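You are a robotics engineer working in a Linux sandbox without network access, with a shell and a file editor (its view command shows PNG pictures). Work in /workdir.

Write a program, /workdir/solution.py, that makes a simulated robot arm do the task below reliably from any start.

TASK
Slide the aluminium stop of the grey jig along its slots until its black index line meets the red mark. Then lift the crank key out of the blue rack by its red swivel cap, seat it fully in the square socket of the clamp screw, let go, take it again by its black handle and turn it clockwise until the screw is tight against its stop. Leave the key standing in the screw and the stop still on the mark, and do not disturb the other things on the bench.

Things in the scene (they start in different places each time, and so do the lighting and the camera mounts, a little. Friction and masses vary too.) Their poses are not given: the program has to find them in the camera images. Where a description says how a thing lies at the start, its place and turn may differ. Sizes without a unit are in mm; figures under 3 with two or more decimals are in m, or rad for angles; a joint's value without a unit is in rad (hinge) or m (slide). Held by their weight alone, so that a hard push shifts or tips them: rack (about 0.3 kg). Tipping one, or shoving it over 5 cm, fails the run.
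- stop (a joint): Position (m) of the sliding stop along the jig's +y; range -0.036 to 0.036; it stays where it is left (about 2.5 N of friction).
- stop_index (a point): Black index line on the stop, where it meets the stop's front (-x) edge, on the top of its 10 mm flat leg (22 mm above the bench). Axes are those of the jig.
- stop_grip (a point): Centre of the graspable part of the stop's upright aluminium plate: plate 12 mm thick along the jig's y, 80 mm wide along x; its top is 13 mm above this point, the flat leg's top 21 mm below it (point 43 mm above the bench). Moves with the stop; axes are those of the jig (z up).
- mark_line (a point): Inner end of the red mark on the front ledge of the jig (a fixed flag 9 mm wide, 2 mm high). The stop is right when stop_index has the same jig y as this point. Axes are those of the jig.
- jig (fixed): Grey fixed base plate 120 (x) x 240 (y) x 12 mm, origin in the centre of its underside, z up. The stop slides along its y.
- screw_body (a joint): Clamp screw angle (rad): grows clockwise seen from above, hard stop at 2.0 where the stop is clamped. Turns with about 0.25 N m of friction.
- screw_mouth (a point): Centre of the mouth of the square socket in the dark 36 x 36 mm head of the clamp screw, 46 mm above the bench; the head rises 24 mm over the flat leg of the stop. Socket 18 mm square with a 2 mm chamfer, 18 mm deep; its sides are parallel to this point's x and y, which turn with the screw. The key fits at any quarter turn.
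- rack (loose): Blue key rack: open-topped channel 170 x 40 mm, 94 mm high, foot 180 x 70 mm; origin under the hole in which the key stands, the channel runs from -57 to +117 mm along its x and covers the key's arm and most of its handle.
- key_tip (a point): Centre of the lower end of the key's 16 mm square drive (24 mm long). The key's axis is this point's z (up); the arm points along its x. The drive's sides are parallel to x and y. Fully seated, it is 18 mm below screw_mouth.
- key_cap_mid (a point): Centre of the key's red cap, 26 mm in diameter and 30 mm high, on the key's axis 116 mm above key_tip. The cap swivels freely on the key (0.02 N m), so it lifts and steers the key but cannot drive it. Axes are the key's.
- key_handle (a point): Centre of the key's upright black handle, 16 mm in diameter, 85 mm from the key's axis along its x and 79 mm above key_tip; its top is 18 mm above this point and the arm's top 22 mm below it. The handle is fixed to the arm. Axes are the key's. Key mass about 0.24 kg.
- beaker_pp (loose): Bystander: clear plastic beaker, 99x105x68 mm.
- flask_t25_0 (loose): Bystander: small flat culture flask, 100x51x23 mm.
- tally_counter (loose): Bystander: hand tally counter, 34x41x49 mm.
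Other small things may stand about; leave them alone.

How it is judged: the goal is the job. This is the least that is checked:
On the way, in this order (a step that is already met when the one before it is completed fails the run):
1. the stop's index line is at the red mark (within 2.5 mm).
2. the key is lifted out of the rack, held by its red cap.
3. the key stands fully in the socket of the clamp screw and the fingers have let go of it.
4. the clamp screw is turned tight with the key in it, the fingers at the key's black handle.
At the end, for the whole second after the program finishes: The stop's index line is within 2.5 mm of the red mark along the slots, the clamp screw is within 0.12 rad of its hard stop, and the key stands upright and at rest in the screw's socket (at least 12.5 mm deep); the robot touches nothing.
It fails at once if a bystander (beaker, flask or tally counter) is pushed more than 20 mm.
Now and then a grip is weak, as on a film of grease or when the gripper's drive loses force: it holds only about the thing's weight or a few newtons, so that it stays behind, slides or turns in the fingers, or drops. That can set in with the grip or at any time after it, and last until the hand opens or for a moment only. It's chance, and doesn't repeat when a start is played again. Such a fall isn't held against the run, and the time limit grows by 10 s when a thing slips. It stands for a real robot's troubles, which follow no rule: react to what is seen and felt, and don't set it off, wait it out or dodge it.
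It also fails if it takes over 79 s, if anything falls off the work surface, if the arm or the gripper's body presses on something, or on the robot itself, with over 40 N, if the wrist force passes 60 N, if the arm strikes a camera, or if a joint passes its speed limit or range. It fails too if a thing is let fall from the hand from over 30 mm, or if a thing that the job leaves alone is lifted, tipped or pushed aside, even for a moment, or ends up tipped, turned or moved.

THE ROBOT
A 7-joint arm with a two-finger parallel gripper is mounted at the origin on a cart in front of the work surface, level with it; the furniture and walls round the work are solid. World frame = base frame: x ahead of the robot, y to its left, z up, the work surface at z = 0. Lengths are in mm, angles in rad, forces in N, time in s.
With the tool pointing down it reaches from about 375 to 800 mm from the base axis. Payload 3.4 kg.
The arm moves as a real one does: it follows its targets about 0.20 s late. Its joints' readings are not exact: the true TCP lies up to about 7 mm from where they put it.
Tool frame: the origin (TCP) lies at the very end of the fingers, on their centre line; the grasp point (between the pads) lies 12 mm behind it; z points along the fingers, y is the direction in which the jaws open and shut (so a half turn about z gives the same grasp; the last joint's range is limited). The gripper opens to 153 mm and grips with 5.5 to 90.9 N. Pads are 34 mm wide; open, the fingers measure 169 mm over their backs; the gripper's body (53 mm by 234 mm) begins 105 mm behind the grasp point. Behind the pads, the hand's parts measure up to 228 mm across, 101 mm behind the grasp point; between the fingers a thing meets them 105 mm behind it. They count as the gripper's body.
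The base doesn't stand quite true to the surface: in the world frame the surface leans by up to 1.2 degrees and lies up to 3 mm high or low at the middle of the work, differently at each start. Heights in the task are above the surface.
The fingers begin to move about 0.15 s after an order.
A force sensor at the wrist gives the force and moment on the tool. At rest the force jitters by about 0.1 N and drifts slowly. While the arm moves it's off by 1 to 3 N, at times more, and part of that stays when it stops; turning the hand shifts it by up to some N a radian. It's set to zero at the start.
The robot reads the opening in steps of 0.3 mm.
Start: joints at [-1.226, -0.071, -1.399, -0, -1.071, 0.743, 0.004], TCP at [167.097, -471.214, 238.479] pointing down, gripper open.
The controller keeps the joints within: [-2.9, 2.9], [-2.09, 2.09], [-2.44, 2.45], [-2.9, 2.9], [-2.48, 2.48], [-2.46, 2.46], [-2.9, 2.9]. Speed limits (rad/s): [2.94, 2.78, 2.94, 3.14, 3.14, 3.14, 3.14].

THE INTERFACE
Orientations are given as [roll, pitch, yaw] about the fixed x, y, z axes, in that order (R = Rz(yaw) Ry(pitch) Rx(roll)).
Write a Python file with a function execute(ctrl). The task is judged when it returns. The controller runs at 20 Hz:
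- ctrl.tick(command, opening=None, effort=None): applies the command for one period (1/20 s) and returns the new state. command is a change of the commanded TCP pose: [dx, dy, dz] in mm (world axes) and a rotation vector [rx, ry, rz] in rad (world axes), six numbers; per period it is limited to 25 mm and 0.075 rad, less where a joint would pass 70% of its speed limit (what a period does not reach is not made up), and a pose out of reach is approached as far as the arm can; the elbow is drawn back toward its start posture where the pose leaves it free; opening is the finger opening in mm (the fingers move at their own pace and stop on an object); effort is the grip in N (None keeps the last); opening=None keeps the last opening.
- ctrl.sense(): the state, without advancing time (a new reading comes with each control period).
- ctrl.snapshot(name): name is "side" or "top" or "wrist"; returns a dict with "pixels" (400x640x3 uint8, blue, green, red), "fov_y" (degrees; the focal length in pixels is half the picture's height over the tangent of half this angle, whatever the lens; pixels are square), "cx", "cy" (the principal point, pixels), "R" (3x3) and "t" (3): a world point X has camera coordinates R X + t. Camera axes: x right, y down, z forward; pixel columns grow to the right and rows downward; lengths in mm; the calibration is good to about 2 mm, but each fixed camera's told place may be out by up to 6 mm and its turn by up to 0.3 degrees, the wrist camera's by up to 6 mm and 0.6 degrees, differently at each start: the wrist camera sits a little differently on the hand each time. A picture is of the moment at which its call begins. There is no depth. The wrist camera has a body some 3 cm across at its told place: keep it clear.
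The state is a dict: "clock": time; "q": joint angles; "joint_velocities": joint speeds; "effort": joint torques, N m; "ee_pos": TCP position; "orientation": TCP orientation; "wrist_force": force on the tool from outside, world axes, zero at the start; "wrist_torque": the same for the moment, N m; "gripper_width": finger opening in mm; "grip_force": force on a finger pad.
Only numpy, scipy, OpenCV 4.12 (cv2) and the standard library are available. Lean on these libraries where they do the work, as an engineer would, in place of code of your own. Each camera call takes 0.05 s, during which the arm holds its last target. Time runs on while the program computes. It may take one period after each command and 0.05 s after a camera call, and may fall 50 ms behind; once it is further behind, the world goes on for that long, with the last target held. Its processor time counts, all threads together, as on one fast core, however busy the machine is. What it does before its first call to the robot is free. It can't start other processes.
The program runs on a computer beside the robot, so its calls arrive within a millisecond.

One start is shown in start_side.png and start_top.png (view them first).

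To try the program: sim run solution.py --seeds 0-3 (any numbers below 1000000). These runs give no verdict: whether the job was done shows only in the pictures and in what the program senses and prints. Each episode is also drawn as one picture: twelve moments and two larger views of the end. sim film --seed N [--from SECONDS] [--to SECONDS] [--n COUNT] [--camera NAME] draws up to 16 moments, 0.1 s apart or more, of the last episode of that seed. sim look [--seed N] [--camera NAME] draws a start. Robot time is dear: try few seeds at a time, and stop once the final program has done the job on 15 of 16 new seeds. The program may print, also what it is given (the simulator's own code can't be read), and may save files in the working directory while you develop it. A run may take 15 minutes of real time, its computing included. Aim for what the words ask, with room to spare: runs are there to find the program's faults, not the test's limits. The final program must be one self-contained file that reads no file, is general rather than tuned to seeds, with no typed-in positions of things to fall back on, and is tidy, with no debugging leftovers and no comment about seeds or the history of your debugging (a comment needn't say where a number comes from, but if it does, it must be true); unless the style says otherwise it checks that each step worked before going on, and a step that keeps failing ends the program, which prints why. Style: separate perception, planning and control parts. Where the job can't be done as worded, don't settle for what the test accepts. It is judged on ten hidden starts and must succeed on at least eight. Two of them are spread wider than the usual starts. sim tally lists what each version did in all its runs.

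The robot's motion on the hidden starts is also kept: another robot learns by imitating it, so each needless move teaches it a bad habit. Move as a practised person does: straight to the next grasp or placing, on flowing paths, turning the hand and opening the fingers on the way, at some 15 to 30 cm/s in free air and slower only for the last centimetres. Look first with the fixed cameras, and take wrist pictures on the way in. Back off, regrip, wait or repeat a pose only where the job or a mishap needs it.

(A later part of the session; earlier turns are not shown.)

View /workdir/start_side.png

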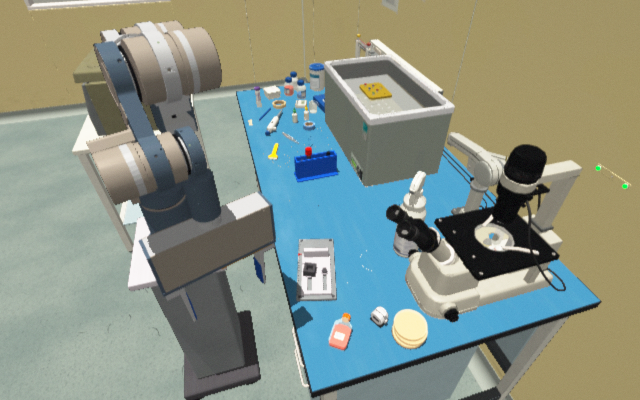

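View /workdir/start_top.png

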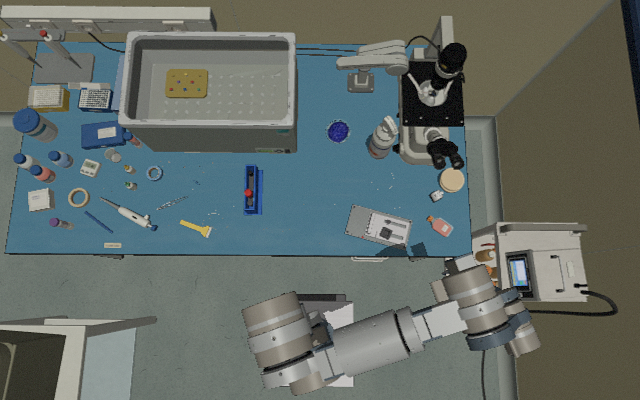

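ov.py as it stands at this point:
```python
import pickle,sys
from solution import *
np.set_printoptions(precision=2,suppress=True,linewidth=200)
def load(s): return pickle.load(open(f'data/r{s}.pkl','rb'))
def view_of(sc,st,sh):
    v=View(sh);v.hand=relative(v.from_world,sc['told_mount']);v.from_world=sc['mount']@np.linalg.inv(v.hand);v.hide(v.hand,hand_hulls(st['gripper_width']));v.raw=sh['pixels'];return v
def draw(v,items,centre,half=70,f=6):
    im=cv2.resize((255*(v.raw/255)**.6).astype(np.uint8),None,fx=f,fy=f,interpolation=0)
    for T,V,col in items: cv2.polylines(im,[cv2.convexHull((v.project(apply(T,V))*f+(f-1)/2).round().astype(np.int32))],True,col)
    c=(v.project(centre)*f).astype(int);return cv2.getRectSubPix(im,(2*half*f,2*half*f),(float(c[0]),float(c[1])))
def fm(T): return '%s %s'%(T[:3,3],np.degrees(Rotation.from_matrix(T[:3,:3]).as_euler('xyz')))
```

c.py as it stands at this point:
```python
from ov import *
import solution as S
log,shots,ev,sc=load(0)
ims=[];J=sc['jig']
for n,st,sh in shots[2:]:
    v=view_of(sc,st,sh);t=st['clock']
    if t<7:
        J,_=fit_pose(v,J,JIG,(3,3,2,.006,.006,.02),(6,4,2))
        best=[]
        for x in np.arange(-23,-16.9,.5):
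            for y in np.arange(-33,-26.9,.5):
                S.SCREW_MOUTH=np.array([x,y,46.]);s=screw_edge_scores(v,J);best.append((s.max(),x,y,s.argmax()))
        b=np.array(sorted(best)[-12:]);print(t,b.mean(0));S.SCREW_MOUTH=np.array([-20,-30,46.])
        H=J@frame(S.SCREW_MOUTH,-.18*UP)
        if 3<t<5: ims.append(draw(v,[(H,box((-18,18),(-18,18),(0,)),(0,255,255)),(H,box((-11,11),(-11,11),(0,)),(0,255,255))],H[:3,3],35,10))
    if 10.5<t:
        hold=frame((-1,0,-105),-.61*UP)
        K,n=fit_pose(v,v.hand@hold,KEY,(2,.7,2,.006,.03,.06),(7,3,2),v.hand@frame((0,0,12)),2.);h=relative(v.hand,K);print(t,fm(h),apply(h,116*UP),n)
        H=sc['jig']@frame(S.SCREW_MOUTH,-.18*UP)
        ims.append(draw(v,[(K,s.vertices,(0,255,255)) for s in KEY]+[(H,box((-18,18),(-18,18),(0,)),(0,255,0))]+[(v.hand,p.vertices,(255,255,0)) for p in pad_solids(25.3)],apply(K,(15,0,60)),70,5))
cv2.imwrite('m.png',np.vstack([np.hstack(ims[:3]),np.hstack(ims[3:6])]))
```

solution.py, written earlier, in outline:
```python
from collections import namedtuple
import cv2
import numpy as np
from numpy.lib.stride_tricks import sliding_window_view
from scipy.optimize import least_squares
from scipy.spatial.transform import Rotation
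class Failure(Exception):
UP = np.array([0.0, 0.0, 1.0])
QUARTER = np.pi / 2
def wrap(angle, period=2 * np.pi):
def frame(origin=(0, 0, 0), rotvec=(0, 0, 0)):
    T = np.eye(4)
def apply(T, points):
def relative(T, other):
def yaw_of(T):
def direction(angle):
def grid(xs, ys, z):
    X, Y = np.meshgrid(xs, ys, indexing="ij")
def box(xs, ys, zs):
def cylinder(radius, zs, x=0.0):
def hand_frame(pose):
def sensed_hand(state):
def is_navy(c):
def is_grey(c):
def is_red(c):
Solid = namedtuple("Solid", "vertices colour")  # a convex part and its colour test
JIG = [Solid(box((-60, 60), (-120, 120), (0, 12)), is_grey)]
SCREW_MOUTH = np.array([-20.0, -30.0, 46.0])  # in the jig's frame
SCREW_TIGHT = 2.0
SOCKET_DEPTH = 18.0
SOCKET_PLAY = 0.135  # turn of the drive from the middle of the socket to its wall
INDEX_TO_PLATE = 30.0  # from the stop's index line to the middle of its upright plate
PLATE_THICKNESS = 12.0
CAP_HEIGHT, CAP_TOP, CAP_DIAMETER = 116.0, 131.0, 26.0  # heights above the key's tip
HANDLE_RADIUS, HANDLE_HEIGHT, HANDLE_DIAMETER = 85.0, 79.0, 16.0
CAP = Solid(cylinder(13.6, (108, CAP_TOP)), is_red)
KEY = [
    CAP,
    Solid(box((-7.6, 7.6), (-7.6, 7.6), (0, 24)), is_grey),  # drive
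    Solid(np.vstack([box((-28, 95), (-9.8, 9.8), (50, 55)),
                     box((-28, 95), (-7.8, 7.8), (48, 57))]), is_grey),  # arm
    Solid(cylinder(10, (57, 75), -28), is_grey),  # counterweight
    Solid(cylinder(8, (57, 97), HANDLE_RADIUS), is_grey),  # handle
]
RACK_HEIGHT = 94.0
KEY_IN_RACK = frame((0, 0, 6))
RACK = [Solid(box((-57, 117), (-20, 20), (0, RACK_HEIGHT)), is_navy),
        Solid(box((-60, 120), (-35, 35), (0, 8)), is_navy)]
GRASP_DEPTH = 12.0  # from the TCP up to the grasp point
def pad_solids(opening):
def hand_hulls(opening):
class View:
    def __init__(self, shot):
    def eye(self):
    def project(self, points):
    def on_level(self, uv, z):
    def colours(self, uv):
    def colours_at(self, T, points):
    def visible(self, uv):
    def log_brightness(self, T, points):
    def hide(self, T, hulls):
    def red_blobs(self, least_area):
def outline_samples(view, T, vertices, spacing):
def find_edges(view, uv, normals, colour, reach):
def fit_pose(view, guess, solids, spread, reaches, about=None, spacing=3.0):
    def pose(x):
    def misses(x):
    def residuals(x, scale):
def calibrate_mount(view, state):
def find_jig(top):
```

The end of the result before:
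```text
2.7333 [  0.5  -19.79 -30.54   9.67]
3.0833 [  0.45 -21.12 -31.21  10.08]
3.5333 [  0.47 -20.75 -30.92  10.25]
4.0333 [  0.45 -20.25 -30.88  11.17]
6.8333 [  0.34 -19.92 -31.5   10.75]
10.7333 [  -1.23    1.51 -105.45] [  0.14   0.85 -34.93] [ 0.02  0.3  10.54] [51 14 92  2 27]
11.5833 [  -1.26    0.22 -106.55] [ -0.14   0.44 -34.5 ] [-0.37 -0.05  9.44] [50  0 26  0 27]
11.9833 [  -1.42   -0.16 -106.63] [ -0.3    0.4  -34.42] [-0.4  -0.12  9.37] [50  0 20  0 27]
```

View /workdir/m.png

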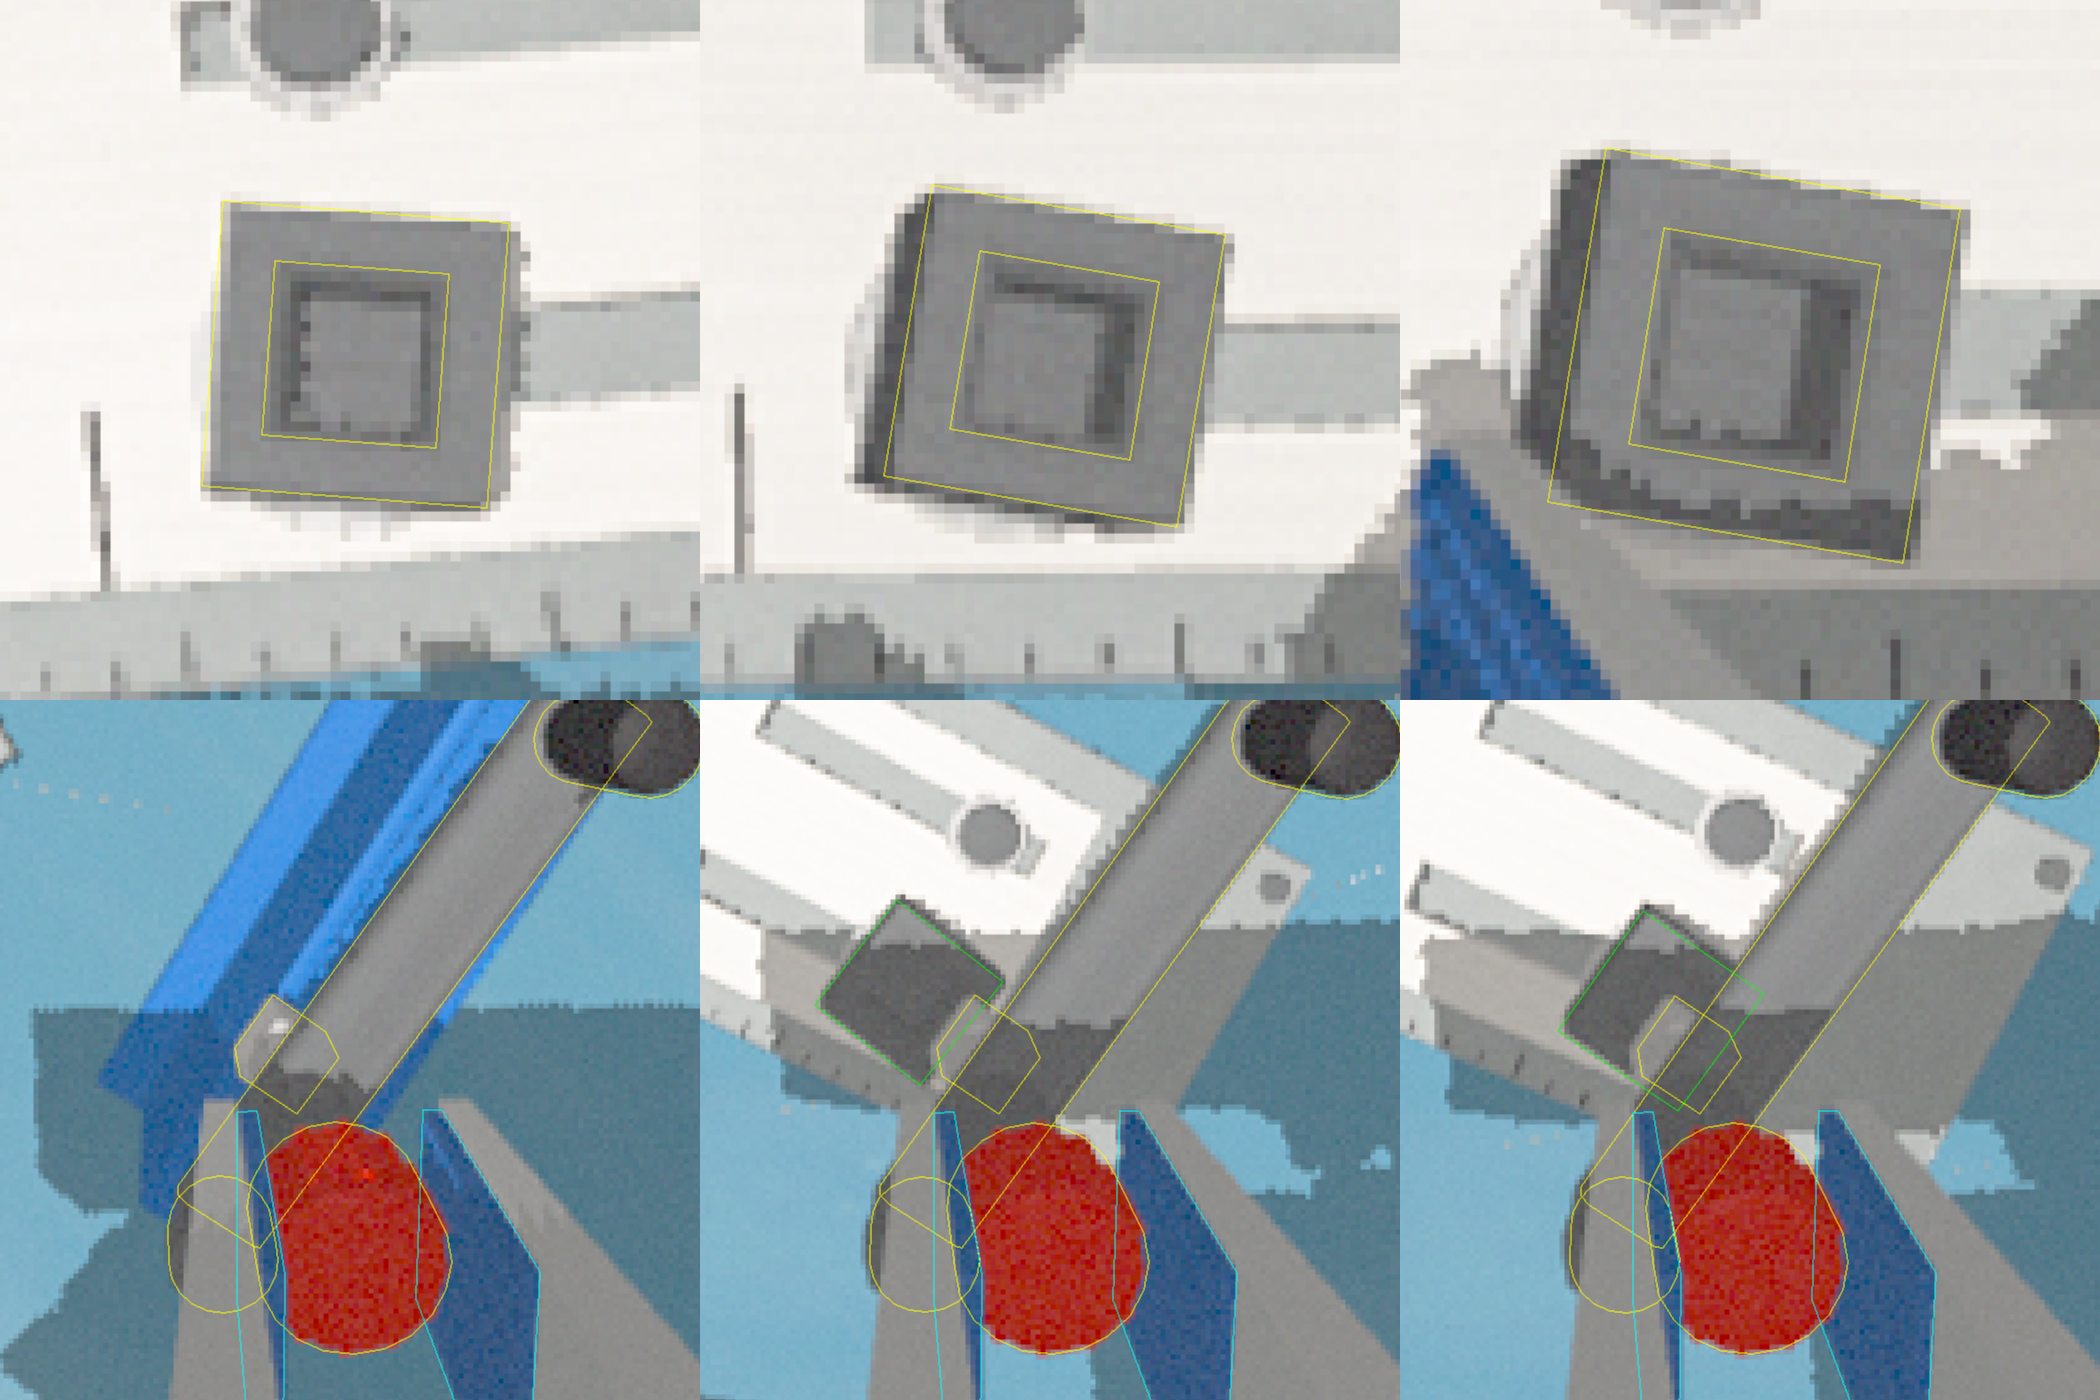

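```bash
cd /workdir; python3 -c "
from ov import *
log,shots,ev,sc=load(0)
f0=m0=None
for s,c,o,e in log:
    if 12.9<s['clock']:
        if f0 is None:f0,m0=s['wrist_force'],s['wrist_torque']
        print(round(s['clock'],2),s['ee_pos'],np.degrees(s['orientation']),s['wrist_force']-f0,(s['wrist_torque']-m0)*1000)
print(fm(sc['jig']),apply(sc['jig'],SCREW_MOUTH))
for s,c,o,e in log[40:260:12]: print(round(s['clock'],2),s['wrist_force'],s['wrist_torque']*1000)
"; sim film --seed 0 --from 12.8 --to 14.0 --n 4 --camera wrist
```

```text
12.93 [466.7  149.18 154.78] [ 179.99    0.34 -172.23] [0. 0. 0.] [0. 0. 0.]
12.98 [466.5  149.14 153.63] [ 179.99    0.31 -172.23] [ 0.04 -0.19  0.17] [ -2.96  14.42 -13.71]
13.03 [466.33 149.1  152.46] [ 180.      0.28 -172.23] [0.09 0.02 0.12] [-5.98 15.23 -8.84]
13.08 [466.58 149.16 151.66] [ 179.99    0.31 -172.23] [ 0.36 -0.79 19.34] [-238.7   -24.05  -15.16]
13.13 [467.36 149.41 151.53] [ 179.98    0.42 -172.23] [-0.67 -1.56 22.81] [-439.03  147.46   -8.92]
13.18 [467.69 149.52 151.54] [ 179.97    0.47 -172.23] [-0.79 -1.47 21.82] [-463.39  195.46  -26.53]
13.23 [467.76 149.54 151.64] [ 179.97    0.47 -172.23] [-1.13 -1.42 16.78] [-445.34  282.     -2.52]
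13.28 [467.82 149.58 151.94] [ 179.96    0.47 -172.22] [-1.07 -0.89  5.4 ] [-243.86  277.84  -14.65]
13.33 [467.65 149.55 152.25] [ 179.97    0.41 -172.21] [-0.37  0.14 -0.35] [ -0.05 -42.35  -9.48]
13.38 [467.48 149.46 152.76] [ 179.98    0.32 -172.2 ] [-0.37  0.31 -0.59] [ 19.84  44.8  -11.13]
13.43 [467.48 149.29 153.56] [ 179.99    0.24 -172.21] [-0.99  0.6   0.1 ] [ 16.83  58.95 -12.97]
13.48 [468.01 149.21 154.43] [ 179.99    0.24 -172.22] [-0.79  0.66 -0.02] [  6.51  12.64 -22.44]
13.53 [468.61 149.14 155.01] [ 179.99    0.27 -172.24] [-0.19  0.99 -0.1 ] [ 32.17  -9.82 -19.86]
13.58 [468.85 149.01 155.07] [ 179.99    0.28 -172.26] [0.11 0.4  0.14] [ 19.84 -38.29  -9.78]
13.63 [468.73 148.82 154.77] [ 179.99    0.24 -172.27] [-0.1   0.11 -0.24] [ 11.34 -23.6   -7.62]
13.68 [468.36 148.61 154.21] [-180.      0.18 -172.27] [0.13 0.26 0.02] [  3.64  -4.87 -15.63]
13.73 [468.05 148.44 153.39] [-179.99    0.13 -172.28] [-0.18  0.32 -0.07] [ -8.9   18.56 -20.03]
13.78 [468.1  148.43 152.41] [-179.99    0.14 -172.28] [0.01 0.28 0.21] [  5.72 -10.28  -7.3 ]
13.83 [468.3  148.46 151.58] [-179.99    0.17 -172.28] [-1.39 -1.35 17.19] [-277.5   178.73  -27.51]
13.88 [468.88 148.63 151.31] [ 179.99    0.25 -172.28] [-1.96 -1.69 24.27] [-475.77  338.    -21.37]
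13.93 [469.5  148.82 151.24] [ 179.98    0.34 -172.28] [-2.5  -2.32 26.55] [-610.03  482.78  -24.29]
13.98 [470.04 148.99 151.09] [ 179.96    0.42 -172.28] [-2.92 -2.71 33.48] [-779.32  598.07  -24.19]
14.03 [470.39 149.16 150.91] [ 179.95    0.47 -172.28] [-2.69  0.41 30.33] [181.26 647.53  -2.83]
[493.48 172.61   0.02] [ -0.56   0.48 -16.81] [466.16 150.    46.47]
2.23 [-0.75  0.61  0.49] [128.41 194.67  -0.94]
2.88 [-0.45 -0.65 -0.09] [172.87 280.94  11.31]
3.53 [-0.54  1.32 -0.7 ] [199.94 379.64  21.9 ]
4.23 [-1.26 -1.29  0.1 ] [ 41.18 394.55 -18.49]
4.83 [-0.85 -0.16 -0.35] [ 76.85 343.04  -1.8 ]
5.43 [-7.68 -2.41  9.29] [-463.04 1199.45  101.01]
6.03 [-7.25 -0.78 11.16] [-380.4  1159.36   -9.41]
6.63 [-1.18 -0.37 -2.14] [ 76.15 412.93 -21.71]
7.28 [-0.7   1.37 -0.14] [205.38 340.16  22.22]
7.88 [-0.92  0.88  1.19] [-75.63 203.48 -15.13]
8.53 [-0.51 -0.67 -0.62] [-85.15  13.37 -17.74]
9.18 [-1.19 -1.19 -0.62] [-43.95  55.86 -24.83]
9.78 [-0.65 -1.29 -2.93] [-53.64 -10.73 -17.61]
10.43 [-0.35 -0.71 -1.19] [-33.52  11.92 -25.89]
11.08 [-0.86 -2.21 -3.66] [-95.83  44.48 -13.69]
11.73 [-0.72 -0.8  -1.9 ] [ 30.88 147.65  -7.33]
12.38 [-1.34 -0.2  -2.35] [-35.89  43.66  -4.83]
12.98 [-0.92 -0.83 -2.1 ] [-33.59  75.49  -8.76]
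13.58 [-0.85 -0.24 -2.14] [-10.79  22.77  -4.83]
picture: /workdir/pics/part_0_0.png
```

View /workdir/pics/part_0_0.png

```bash
cd /workdir; python3 -c "
import cv2
im=cv2.imread('pics/film_21_0.png');print(im.shape)
w=im[675:,:600];cv2.imwrite('m.png',cv2.resize((255*(w[160:330,250:420]/255)**.55).astype('uint8'),None,fx=8,fy=8,interpolation=cv2.INTER_CUBIC))"
```

View /workdir/m.png

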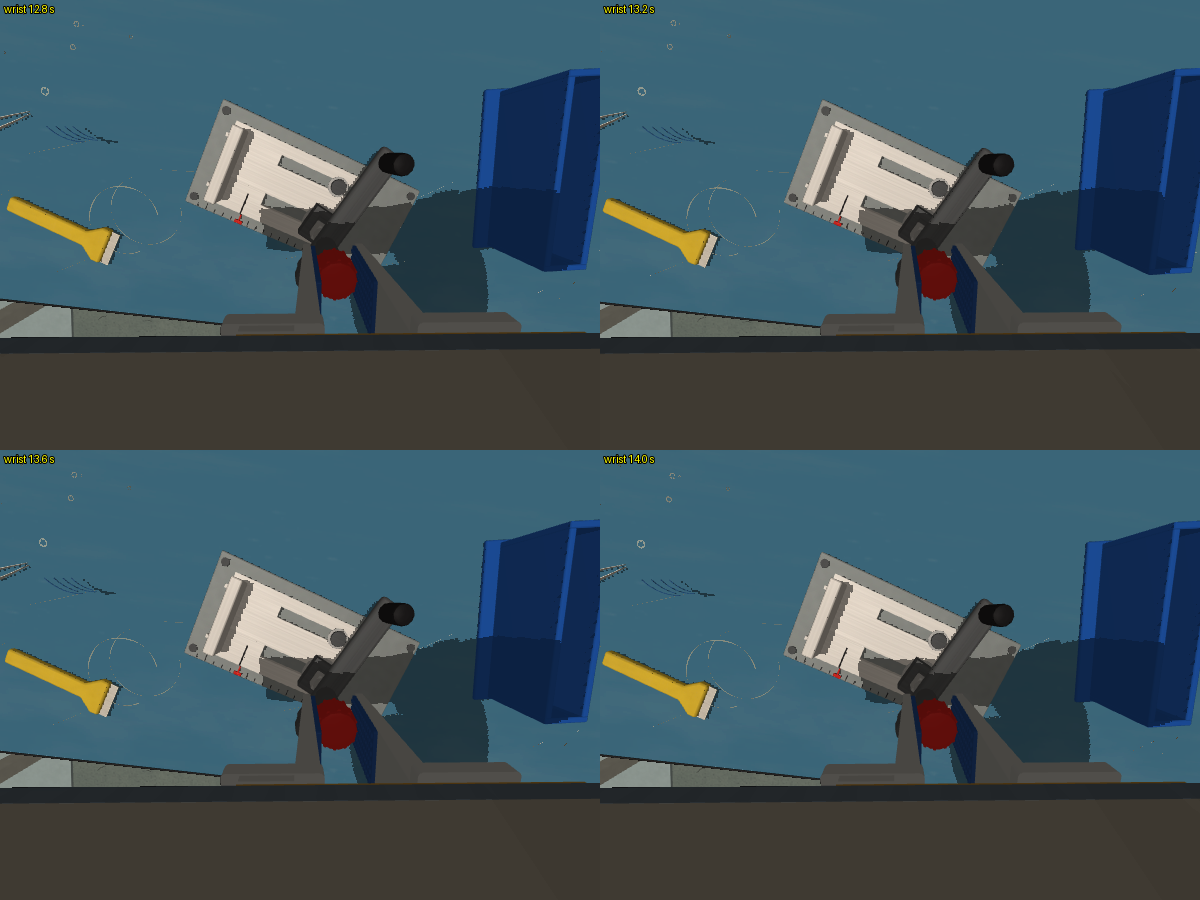

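```text
(1125, 1200, 3)
```

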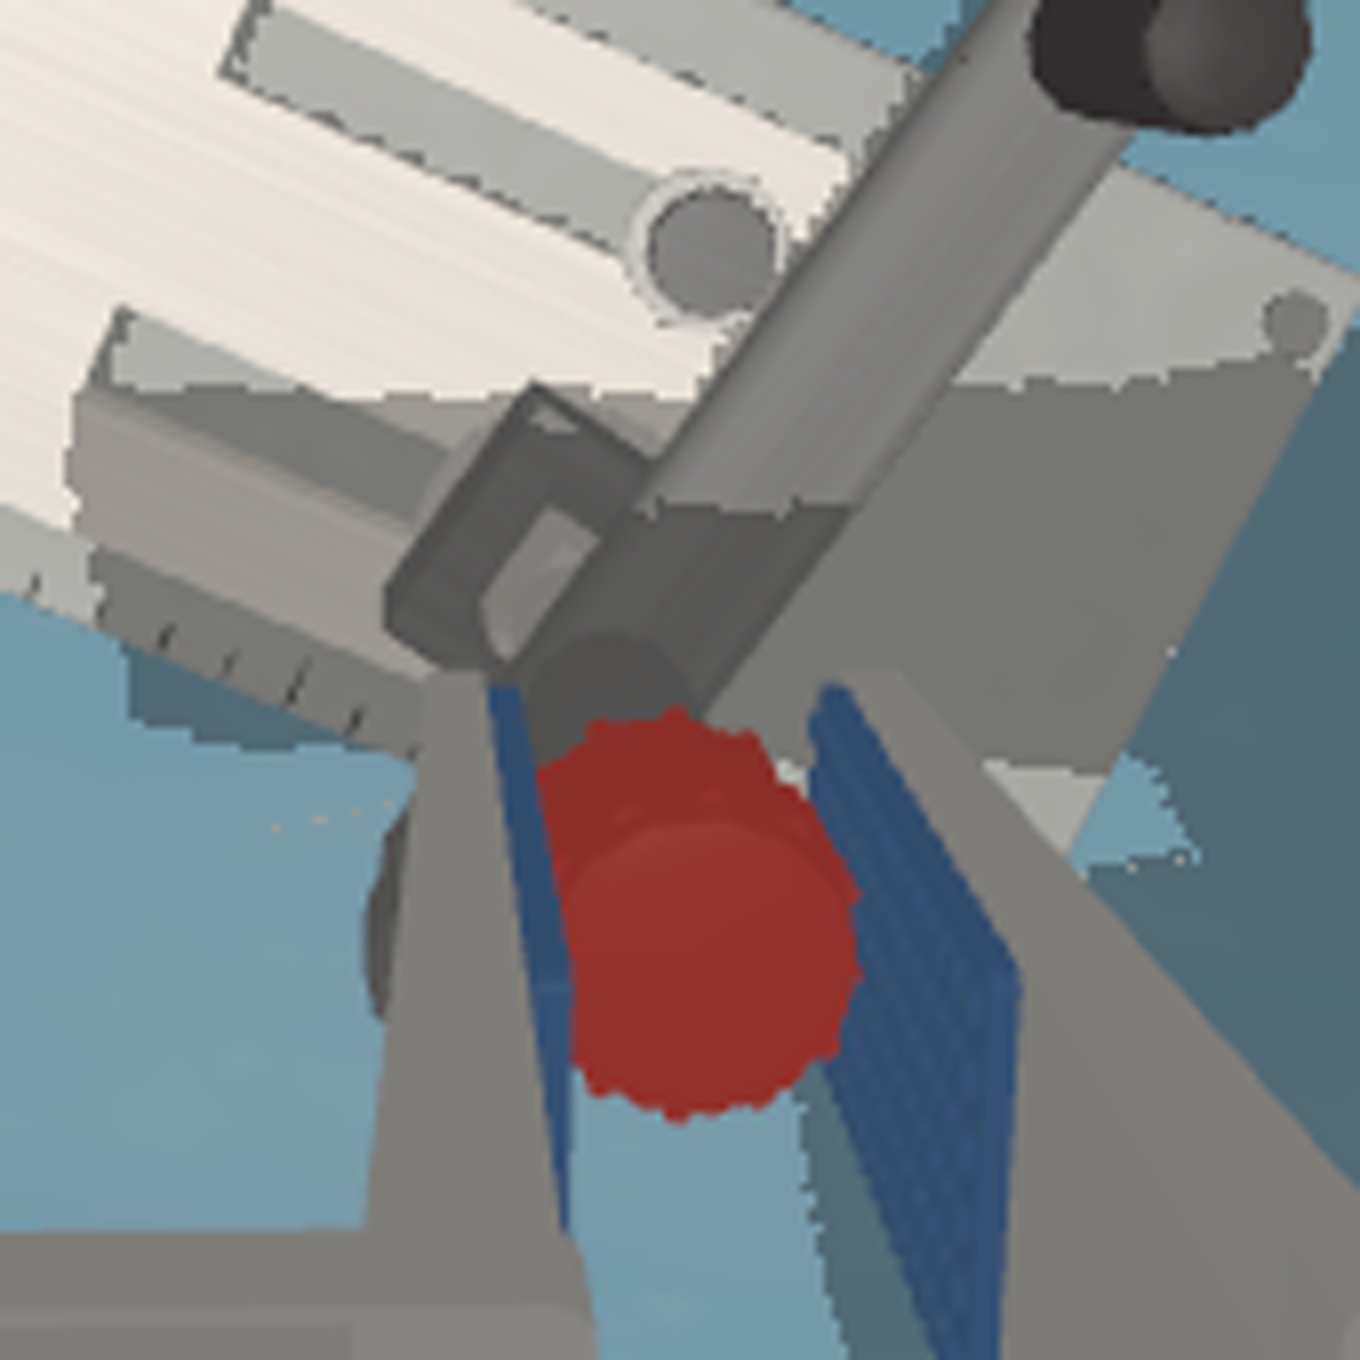

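```bash
cd /workdir; cat > peck.py <<'E'

def seat_key(self, plan):
    arm, scene = self.arm, self.scene
    arm.run(-.4)
    for k in range(2): scene.look()
    Rk=frame(rotvec=plan.socket_yaw*UP)
    print('hold',self.hold[:3,3],'mouth',scene.mouth)
    for j,y in enumerate((-3,-1.5,0,1.5,3)):
      for x in (-3,-1.5,0,1.5,3)[::1 if j%2==0 else -1]:
        shift=np.r_[apply(Rk,(x,y,0)),0,0]
        arm.trimming=True
        arm.aim(self.socket_pose(plan,3)+shift,ramp_time=.25);arm.run(-.5);free=arm.force
        arm.aim(self.socket_pose(plan,-5)+shift,8.,.1)
        t=arm.run(-.15,lambda:arm.force[2]-free[2]>4)
        tip=apply(np.linalg.inv(Rk),(sensed_hand(arm.state)@self.hold)[:3,3]-scene.mouth);f=apply(np.linalg.inv(Rk),arm.force-free)
        arm.trimming=False
        arm.aim(self.socket_pose(plan,3)+shift,60.,.1) if not t else (arm.halt(),arm.aim(self.socket_pose(plan,3)+shift,60.,.1))
        arm.run(-.1)
        print((x,y),t,tip,f)
    scene.look()
    raise Failure('done')
Job.seat_key=seat_key
E
cat solution.py peck.py tail.py > dev.py; sim run dev.py --seeds 0; cp data/last.pkl data/r0p.pkl
```

```text
seed 0: ran (56.84 s, 0.09 s of it while the program computed)
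  peaks (forces smoothed over 0.04 s; joint_speed as a share of its limit): {'wrist_N': 13.08, 'joint_speed': 0.53}
  printed:
    hold [  -1.13    1.35 -106.64] mouth [466.15 149.88  46.4 ]
    (-3, -3) True [-2.93 -3.18 -0.38] [ 0.06 -0.08  5.57]
    (-1.5, -3) True [-1.29 -2.85 -0.5 ] [ 0.07 -0.05  8.36]
    (0, -3) True [ 0.12 -2.93 -0.56] [-0.25 -0.48  6.12]
    (1.5, -3) True [ 1.59 -2.99 -0.6 ] [-0.7   0.25  5.13]
    (3, -3) True [ 3.1  -3.   -0.59] [-0.22 -0.4   6.79]
    (3, -1.5) True [ 2.85 -1.45 -0.64] [-0.7  -0.55  5.21]
    (1.5, -1.5) False [ 1.56 -1.33 -4.71] [-0.47 -0.17  0.21]
    (0, -1.5) False [ 0.03 -1.35 -4.76] [-0.05 -0.17 -0.28]
    (-1.5, -1.5) True [-1.5  -1.36 -0.39] [0.5  0.15 4.37]
    (-3, -1.5) True [-2.62 -1.06 -0.49] [ 0.59 -0.22  9.81]
    (-3, 0) True [-2.88  0.18 -0.46] [ 0.3  -0.01  8.77]
    (-1.5, 0) True [-1.16 -0.03 -0.51] [0.77 0.19 7.67]
    (0, 0) True [ 0.13 -0.16 -0.64] [-0.38 -0.88  4.38]
    (1.5, 0) True [ 1.55 -0.16 -0.65] [ 0.1  -0.27  4.9 ]
    (3, 0) True [ 2.99 -0.06 -0.62] [-0.28 -0.33  6.38]
    (3, 1.5) True [ 2.89  1.58 -0.6 ] [-0.11 -1.02  8.19]
    (1.5, 1.5) True [ 1.39  1.5  -0.55] [-0.27 -0.77  5.91]
    (0, 1.5) True [ 0.3   1.63 -0.64] [-0.43 -1.09  8.99]
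    (-1.5, 1.5) True [-1.22  2.   -0.52] [-0.34 -0.28  9.  ]
    (-3, 1.5) True [-2.57  1.9  -0.47] [ 0.18 -0.1   9.51]
    (-3, 3) True [-2.85  3.18 -0.45] [ 0.56 -0.56  8.93]
    (-1.5, 3) True [-1.13  2.99 -0.49] [ 0.44 -0.24  8.77]
    (0, 3) True [ 0.19  2.9  -0.55] [ 0.14 -1.25  8.05]
    (1.5, 3) True [ 1.56  2.95 -0.58] [-0.41 -0.86  8.4 ]
    (3, 3) True [ 3.06  2.95 -0.59] [-0.11 -0.83  8.6 ]
    Stopped: done
seed 0 drawn, picture: /workdir/pics/film_22_0.png
1 run
```

```bash
cd /workdir; cat > c.py <<'E'
from ov import *
import solution as S
log,shots,ev,sc=load('0p')
ims=[];J=sc['jig'];hold=frame((-1.3,1.8,-105.2),np.radians([-.2,.9,0]))@frame(rotvec=np.radians(-35)*UP)
for n,st,sh in shots[2:]:
    v=view_of(sc,st,sh);t=st['clock']
    if t>10:
        K,n=fit_pose(v,v.hand@hold,KEY,(2,.7,2,.006,.03,.06),(7,3,2),v.hand@frame((0,0,12)),2.);h=relative(v.hand,K)
        if t<11: hold=h
        K=v.hand@hold;v.hide(K,[s.vertices for s in KEY])
        J,m=fit_pose(v,sc['jig'],JIG,(3,3,2,.006,.006,.02),(6,4,2));print('%.2f'%t,fm(h),n,fm(J),m,apply(J,SCREW_MOUTH),K[:3,3])
        H=J@frame(S.SCREW_MOUTH,-.18*UP)
        if t>11: ims.append(draw(v,[(K,s.vertices,(0,255,255)) for s in KEY]+[(H,box((-18,18),(-18,18),(0,)),(0,255,0)),(H,box((-18,18),(-18,18),(0,-24)),(0,255,0)),(H,box((-9,9),(-9,9),(0,)),(0,255,0))],H[:3,3],28,12))
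        elif t>10.5: ims.append(draw(v,[(K,s.vertices,(0,255,255)) for s in KEY],K[:3,3],28,12))
cv2.imwrite('m.png',np.vstack([np.hstack(ims[:3]),np.hstack(ims[3:6])]))
E
python3 c.py
```

View /workdir/m.png

```text
10.29 [  -1.59    1.48 -105.32] [ -0.19   0.92 -35.1 ] [49 13 93  2 27] [489.9  176.01  -4.34] [ -0.02   0.28 -16.67] [149] [462.35 152.96  41.77] [525.27 -65.51  78.63]
10.74 [  -1.53    1.72 -105.65] [  0.05   0.99 -35.  ] [51 14 92  2 27] [490.52 175.58  -2.1 ] [  0.83  -0.15 -16.98] [162] [462.33 152.12  43.41] [517.18 -50.88 104.45]
11.59 [  -1.18    1.3  -106.57] [  0.22   0.69 -34.73] [50  0 25  1 27] [493.15 172.72  -0.  ] [ -0.65   0.34 -16.8 ] [130] [465.75 150.2   46.45] [469.1  135.71 100.82]
11.99 [  -1.26    1.18 -106.53] [  0.14   0.68 -34.73] [50  0 19  1 26] [493.49 172.59  -0.03] [ -0.61   0.46 -16.77] [142] [466.18 150.    46.45] [464.15 147.39  66.08]
12.74 [  -0.8     1.4  -106.94] [  0.44   0.54 -34.7 ] [49  0 18  0 25] [493.58 172.54   0.21] [ -0.61   0.43 -16.78] [144] [466.24 149.96  46.68] [465.25 150.53  52.1 ]
12.79 [  -0.76    1.35 -106.93] [  0.42   0.49 -34.71] [50  0 19  0 26] [493.58 172.56   0.22] [ -0.61   0.41 -16.79] [144] [466.23 149.99  46.68] [465.27 150.54  52.11]
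55.49 [  -0.67    1.55 -107.09] [  0.55   0.51 -34.72] [49  0 22  0 26] [493.57 172.55   0.25] [ -0.62   0.41 -16.78] [145] [466.22 149.98  46.71] [470.55 151.67  47.44]
```

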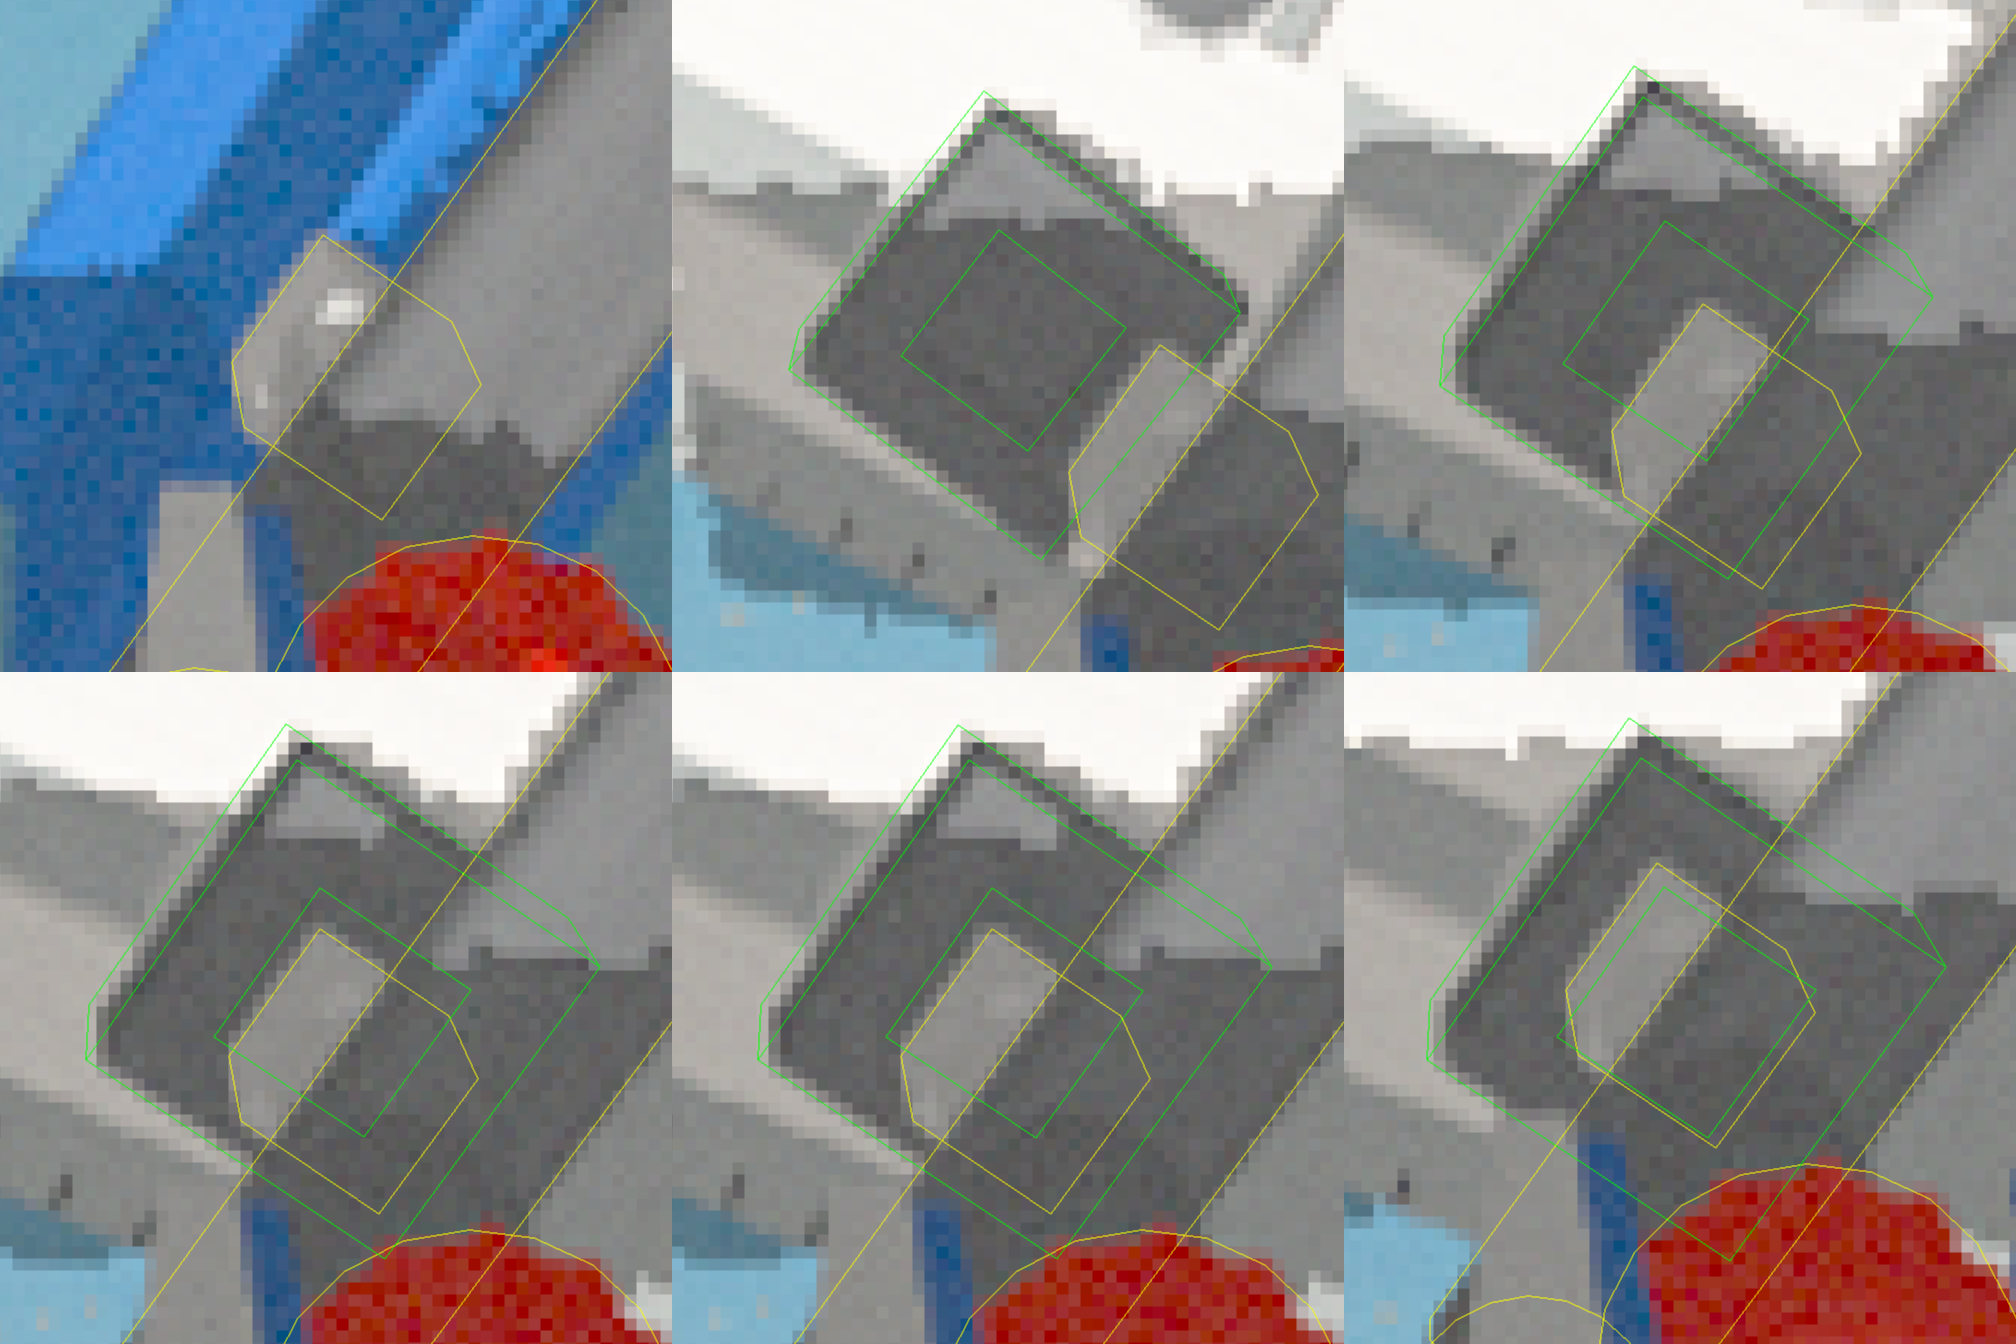

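```bash
cd /workdir; cat > c.py <<'E'
from ov import *
import solution as S
def darkness(c): return -np.log(c.mean(-1)+5)/.25
log,shots,ev,sc=load('0p')
l1,s1=pickle.load(open('data/p1.pkl','rb'));l2,s2,_=pickle.load(open('data/p2.pkl','rb'))
allv=[('r%.1f'%st['clock'],st,sh) for n,st,sh in shots[2:]]+[('p1',a[0],a[1]) for a in s1[1:]]+[a for a in s2 if a[0] in('in0','in1','in2','in3','out1','out2','r0','r1','c0','c1','orb')]
hold=frame((-1.5,1.7,-105.6),np.radians([-.5,.9,0]))@frame(rotvec=np.radians(-35)*UP)
for n,st,sh in allv:
    v=view_of(sc,st,sh)
    if n[0]=='r' and st['clock']>10 and len(n)>2: v.hide(v.hand@hold,[s.vertices for s in KEY])
    J=frame((494.5,172,0),(0,.01,-.293))
    J,m=fit_pose(v,J,JIG,(4,4,3,.01,.01,.02),(8,4,2,2),spacing=2)
    H=J@frame(SCREW_MOUTH,-.18*UP)
    H2,k=fit_pose(v,H,[Solid(box((-18,18),(-18,18),(0,-22)),darkness)],(1,1,.1,1e-3,1e-3,.03),(2,1.5),spacing=1.)
    print(n,fm(J),m,'| head in jig',fm(relative(J,H2)),k,'world',H2[:3,3])
    if n in('r3.5','r11.6'): print(v.colours_at(H,grid((-14,14),(-14,14),0)).reshape(-1,3),v.colours_at(J,grid((0,),(0,15,-70),22)))
E
python3 c.py
```

```text
r2.7 [494.88 172.62  -0.83] [  0.45   0.73 -16.8 ] [251] | head in jig [-19.98 -30.23  46.01] [ -0.01   0.   -10.11] [115] world [467.47 148.93  45.2 ]
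r3.1 [495.17 171.28  -0.05] [  0.1    1.16 -16.84] [258] | head in jig [-20.45 -30.61  46.02] [ -0.     0.   -10.35] [98] world [467.61 147.57  46.32]
r3.5 [495.41 170.6   -0.03] [ -0.2    0.95 -16.91] [264] | head in jig [-20.17 -31.03  46.03] [  0.01   0.01 -10.39] [125] world [467.86 146.71  46.43]
[[87.53 87.97 86.55]
 [91.13 90.95 91.95]
 [87.26 88.35 87.37]
 [88.91 87.62 87.58]] [[[223.67 230.62 236.61]
  [226.4  233.09 239.12]
  [220.61 226.52 233.24]]]
r4.0 [495.13 170.91   0.5 ] [ -0.05   1.04 -16.81] [283] | head in jig [-20.23 -30.96  46.04] [  0.01  -0.   -10.37] [134] world [467.63 146.92  46.93]
r6.8 [494.82 170.59   0.34] [ -0.15   0.47 -16.73] [183] | head in jig [-19.87 -31.53  46.05] [  0.    -0.01 -10.26] [130] world [467.11 146.13  46.64]
r8.2 [490.81 174.66  -1.52] [  1.55  -0.74 -17.15] [282] | head in jig [-19.21 -28.96  46.04] [-0.02 -0.01 -9.62] [104] world [463.   151.63  43.47]
r8.6 [489.98 175.9   -3.99] [  0.56   0.3  -16.81] [231] | head in jig [-20.09 -28.72  46.07] [-0.02 -0.01 -9.62] [128] world [462.55 153.72  41.91]
r10.3 [489.87 176.07  -4.41] [  0.41   0.27 -16.78] [225] | head in jig [-20.05 -28.91  46.06] [-0.02 -0.01 -9.7 ] [121] world [462.44 153.8   41.54]
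r10.7 [490.37 175.56  -2.83] [  1.45  -0.29 -17.11] [245] | head in jig [-19.32 -28.98  46.04] [-0.02 -0.01 -9.4 ] [116] world [462.81 152.52  42.37]
r11.6 [493.16 172.68   0.07] [ -0.55   0.26 -16.8 ] [193] | head in jig [-19.29 -31.03  46.  ] [ -0.    -0.   -10.21] [79] world [466.06 148.91  46.46]
[[ 49.69  49.12  51.56]
 [ 51.97  52.47  52.  ]
 [ 55.75  55.12  51.75]
 [104.81 102.56 103.75]] [[[245.   248.52 251.17]
  [244.48 249.   251.  ]
  [102.5  103.16 100.98]]]
r12.0 [493.48 172.57   0.05] [ -0.6    0.38 -16.78] [212] | head in jig [-19.27 -31.2   46.01] [-0.   -0.01 -9.66] [62] world [466.47 148.64  46.51]
r12.7 [493.58 172.55   0.23] [ -0.62   0.36 -16.8 ] [218] | head in jig [-19.44 -31.29  46.01] [-0.   -0.01 -9.92] [53] world [466.35 148.61  46.7 ]
r12.8 [493.58 172.55   0.24] [ -0.61   0.3  -16.8 ] [218] | head in jig [-19.39 -31.25  46.01] [-0.   -0.01 -9.98] [53] world [466.35 148.63  46.68]
r55.5 [493.57 172.54   0.26] [ -0.56   0.35 -16.78] [219] | head in jig [-19.3  -31.24  46.01] [-0.  -0.  -9.7] [50] world [466.48 148.56  46.68]
p1 [491.05 178.8   -3.6 ] [  1.47   0.07 -17.08] [267] | head in jig [-19.75 -29.66  46.05] [-0.01 -0.   -9.29] [107] world [463.16 155.12  41.7 ]
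p1 [493.31 172.73  -0.26] [ -0.74  -0.64 -16.42] [226] | head in jig [-19.27 -31.41  46.01] [  0.01   0.   -10.49] [117] world [465.62 148.77  45.94]
p1 [493.92 172.72   0.55] [ -0.62  -0.02 -16.53] [289] | head in jig [-19.75 -31.38  46.02] [ -0.    -0.01 -10.08] [108] world [466.19 148.74  46.9 ]
p1 [494.76 171.96   0.7 ] [ -0.01   0.42 -16.73] [363] | head in jig [-19.93 -30.99  46.11] [  0.02  -0.03 -10.27] [142] world [467.08 147.93  46.96]
p1 [494.79 174.83  -0.16] [  0.58   0.49 -16.67] [259] | head in jig [-19.97 -28.68  46.08] [  0.01  -0.02 -10.77] [142] world [467.67 152.52  45.8 ]
p1 [494.07 174.25  -0.09] [  0.8    0.52 -16.82] [294] | head in jig [-20.48 -28.06  46.13] [  0.01  -0.01 -10.66] [168] world [466.57 152.58  45.83]
in0 [494.79 172.    -0.33] [  0.21   0.82 -16.85] [255] | head in jig [-20.02 -30.45  46.01] [ -0.01  -0.   -10.2 ] [95] world [467.39 148.31  45.85]
in1 [495.22 170.61   0.14] [ -0.09   0.85 -16.81] [249] | head in jig [-20.15 -30.87  46.03] [  0.01   0.01 -10.47] [125] world [467.67 146.77  46.51]
in2 [495.33 170.48   0.29] [  0.03   0.65 -16.79] [279] | head in jig [-20.   -30.78  46.05] [  0.01   0.02 -10.48] [145] world [467.77 146.61  46.54]
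in3 [495.43 170.74   0.44] [ -0.11   0.75 -16.82] [294] | head in jig [-20.07 -31.03  46.06] [  0.01   0.02 -10.67] [155] world [467.84 146.75  46.82]
out1 [495.06 170.38   0.  ] [ -0.17   0.51 -16.72] [244] | head in jig [-20.04 -31.37  46.07] [  0.01  -0.   -10.1 ] [151] world [467.28 146.12  46.34]
out2 [494.8  170.41  -0.06] [ -0.06   0.71 -16.76] [208] | head in jig [-19.99 -31.05  46.02] [  0.    -0.   -10.69] [111] world [467.27 146.32  46.23]
r0 [491.26 173.92  -2.09] [  0.79   0.58 -16.88] [228] | head in jig [-19.87 -29.34  46.04] [ -0.02  -0.01 -10.07] [110] world [463.99 150.87  43.74]
r1 [491.08 174.64  -2.69] [  0.38   0.48 -16.79] [190] | head in jig [-19.94 -29.21  46.06] [ -0.02  -0.01 -10.38] [138] world [463.83 152.02  43.34]
c0 [491.06 174.66  -1.85] [  1.55   0.1  -17.06] [231] | head in jig [-19.35 -29.19  46.03] [ -0.02  -0.01 -10.09] [103] world [463.7  151.24  43.41]
c1 [491.8  174.76  -2.6 ] [  0.95  -0.43 -16.91] [200] | head in jig [-19.06 -30.58  46.02] [ -0.    -0.01 -10.56] [87] world [464.12 150.42  42.76]
orb [494.09 172.25  -0.15] [ -0.11   0.46 -16.8 ] [257] | head in jig [-19.55 -30.84  46.03] [ 0.01 -0.01 -9.68] [96] world [466.84 148.35  46.1 ]
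orb [495.15 171.72  -0.06] [  0.19   0.92 -16.81] [326] | head in jig [-20.11 -30.63  46.06] [  0.03   0.01 -10.1 ] [152] world [467.71 147.86  46.22]
orb [495.46 169.84  -0.35] [  0.04   0.53 -16.84] [313] | head in jig [-19.82 -31.13  46.08] [  0.     0.02 -10.47] [163] world [467.86 145.63  45.89]
orb [494.39 174.52  -1.51] [  0.56   0.74 -16.78] [278] | head in jig [-19.89 -30.16  46.03] [ -0.01  -0.   -10.11] [130] world [467.08 150.79  44.48]
```

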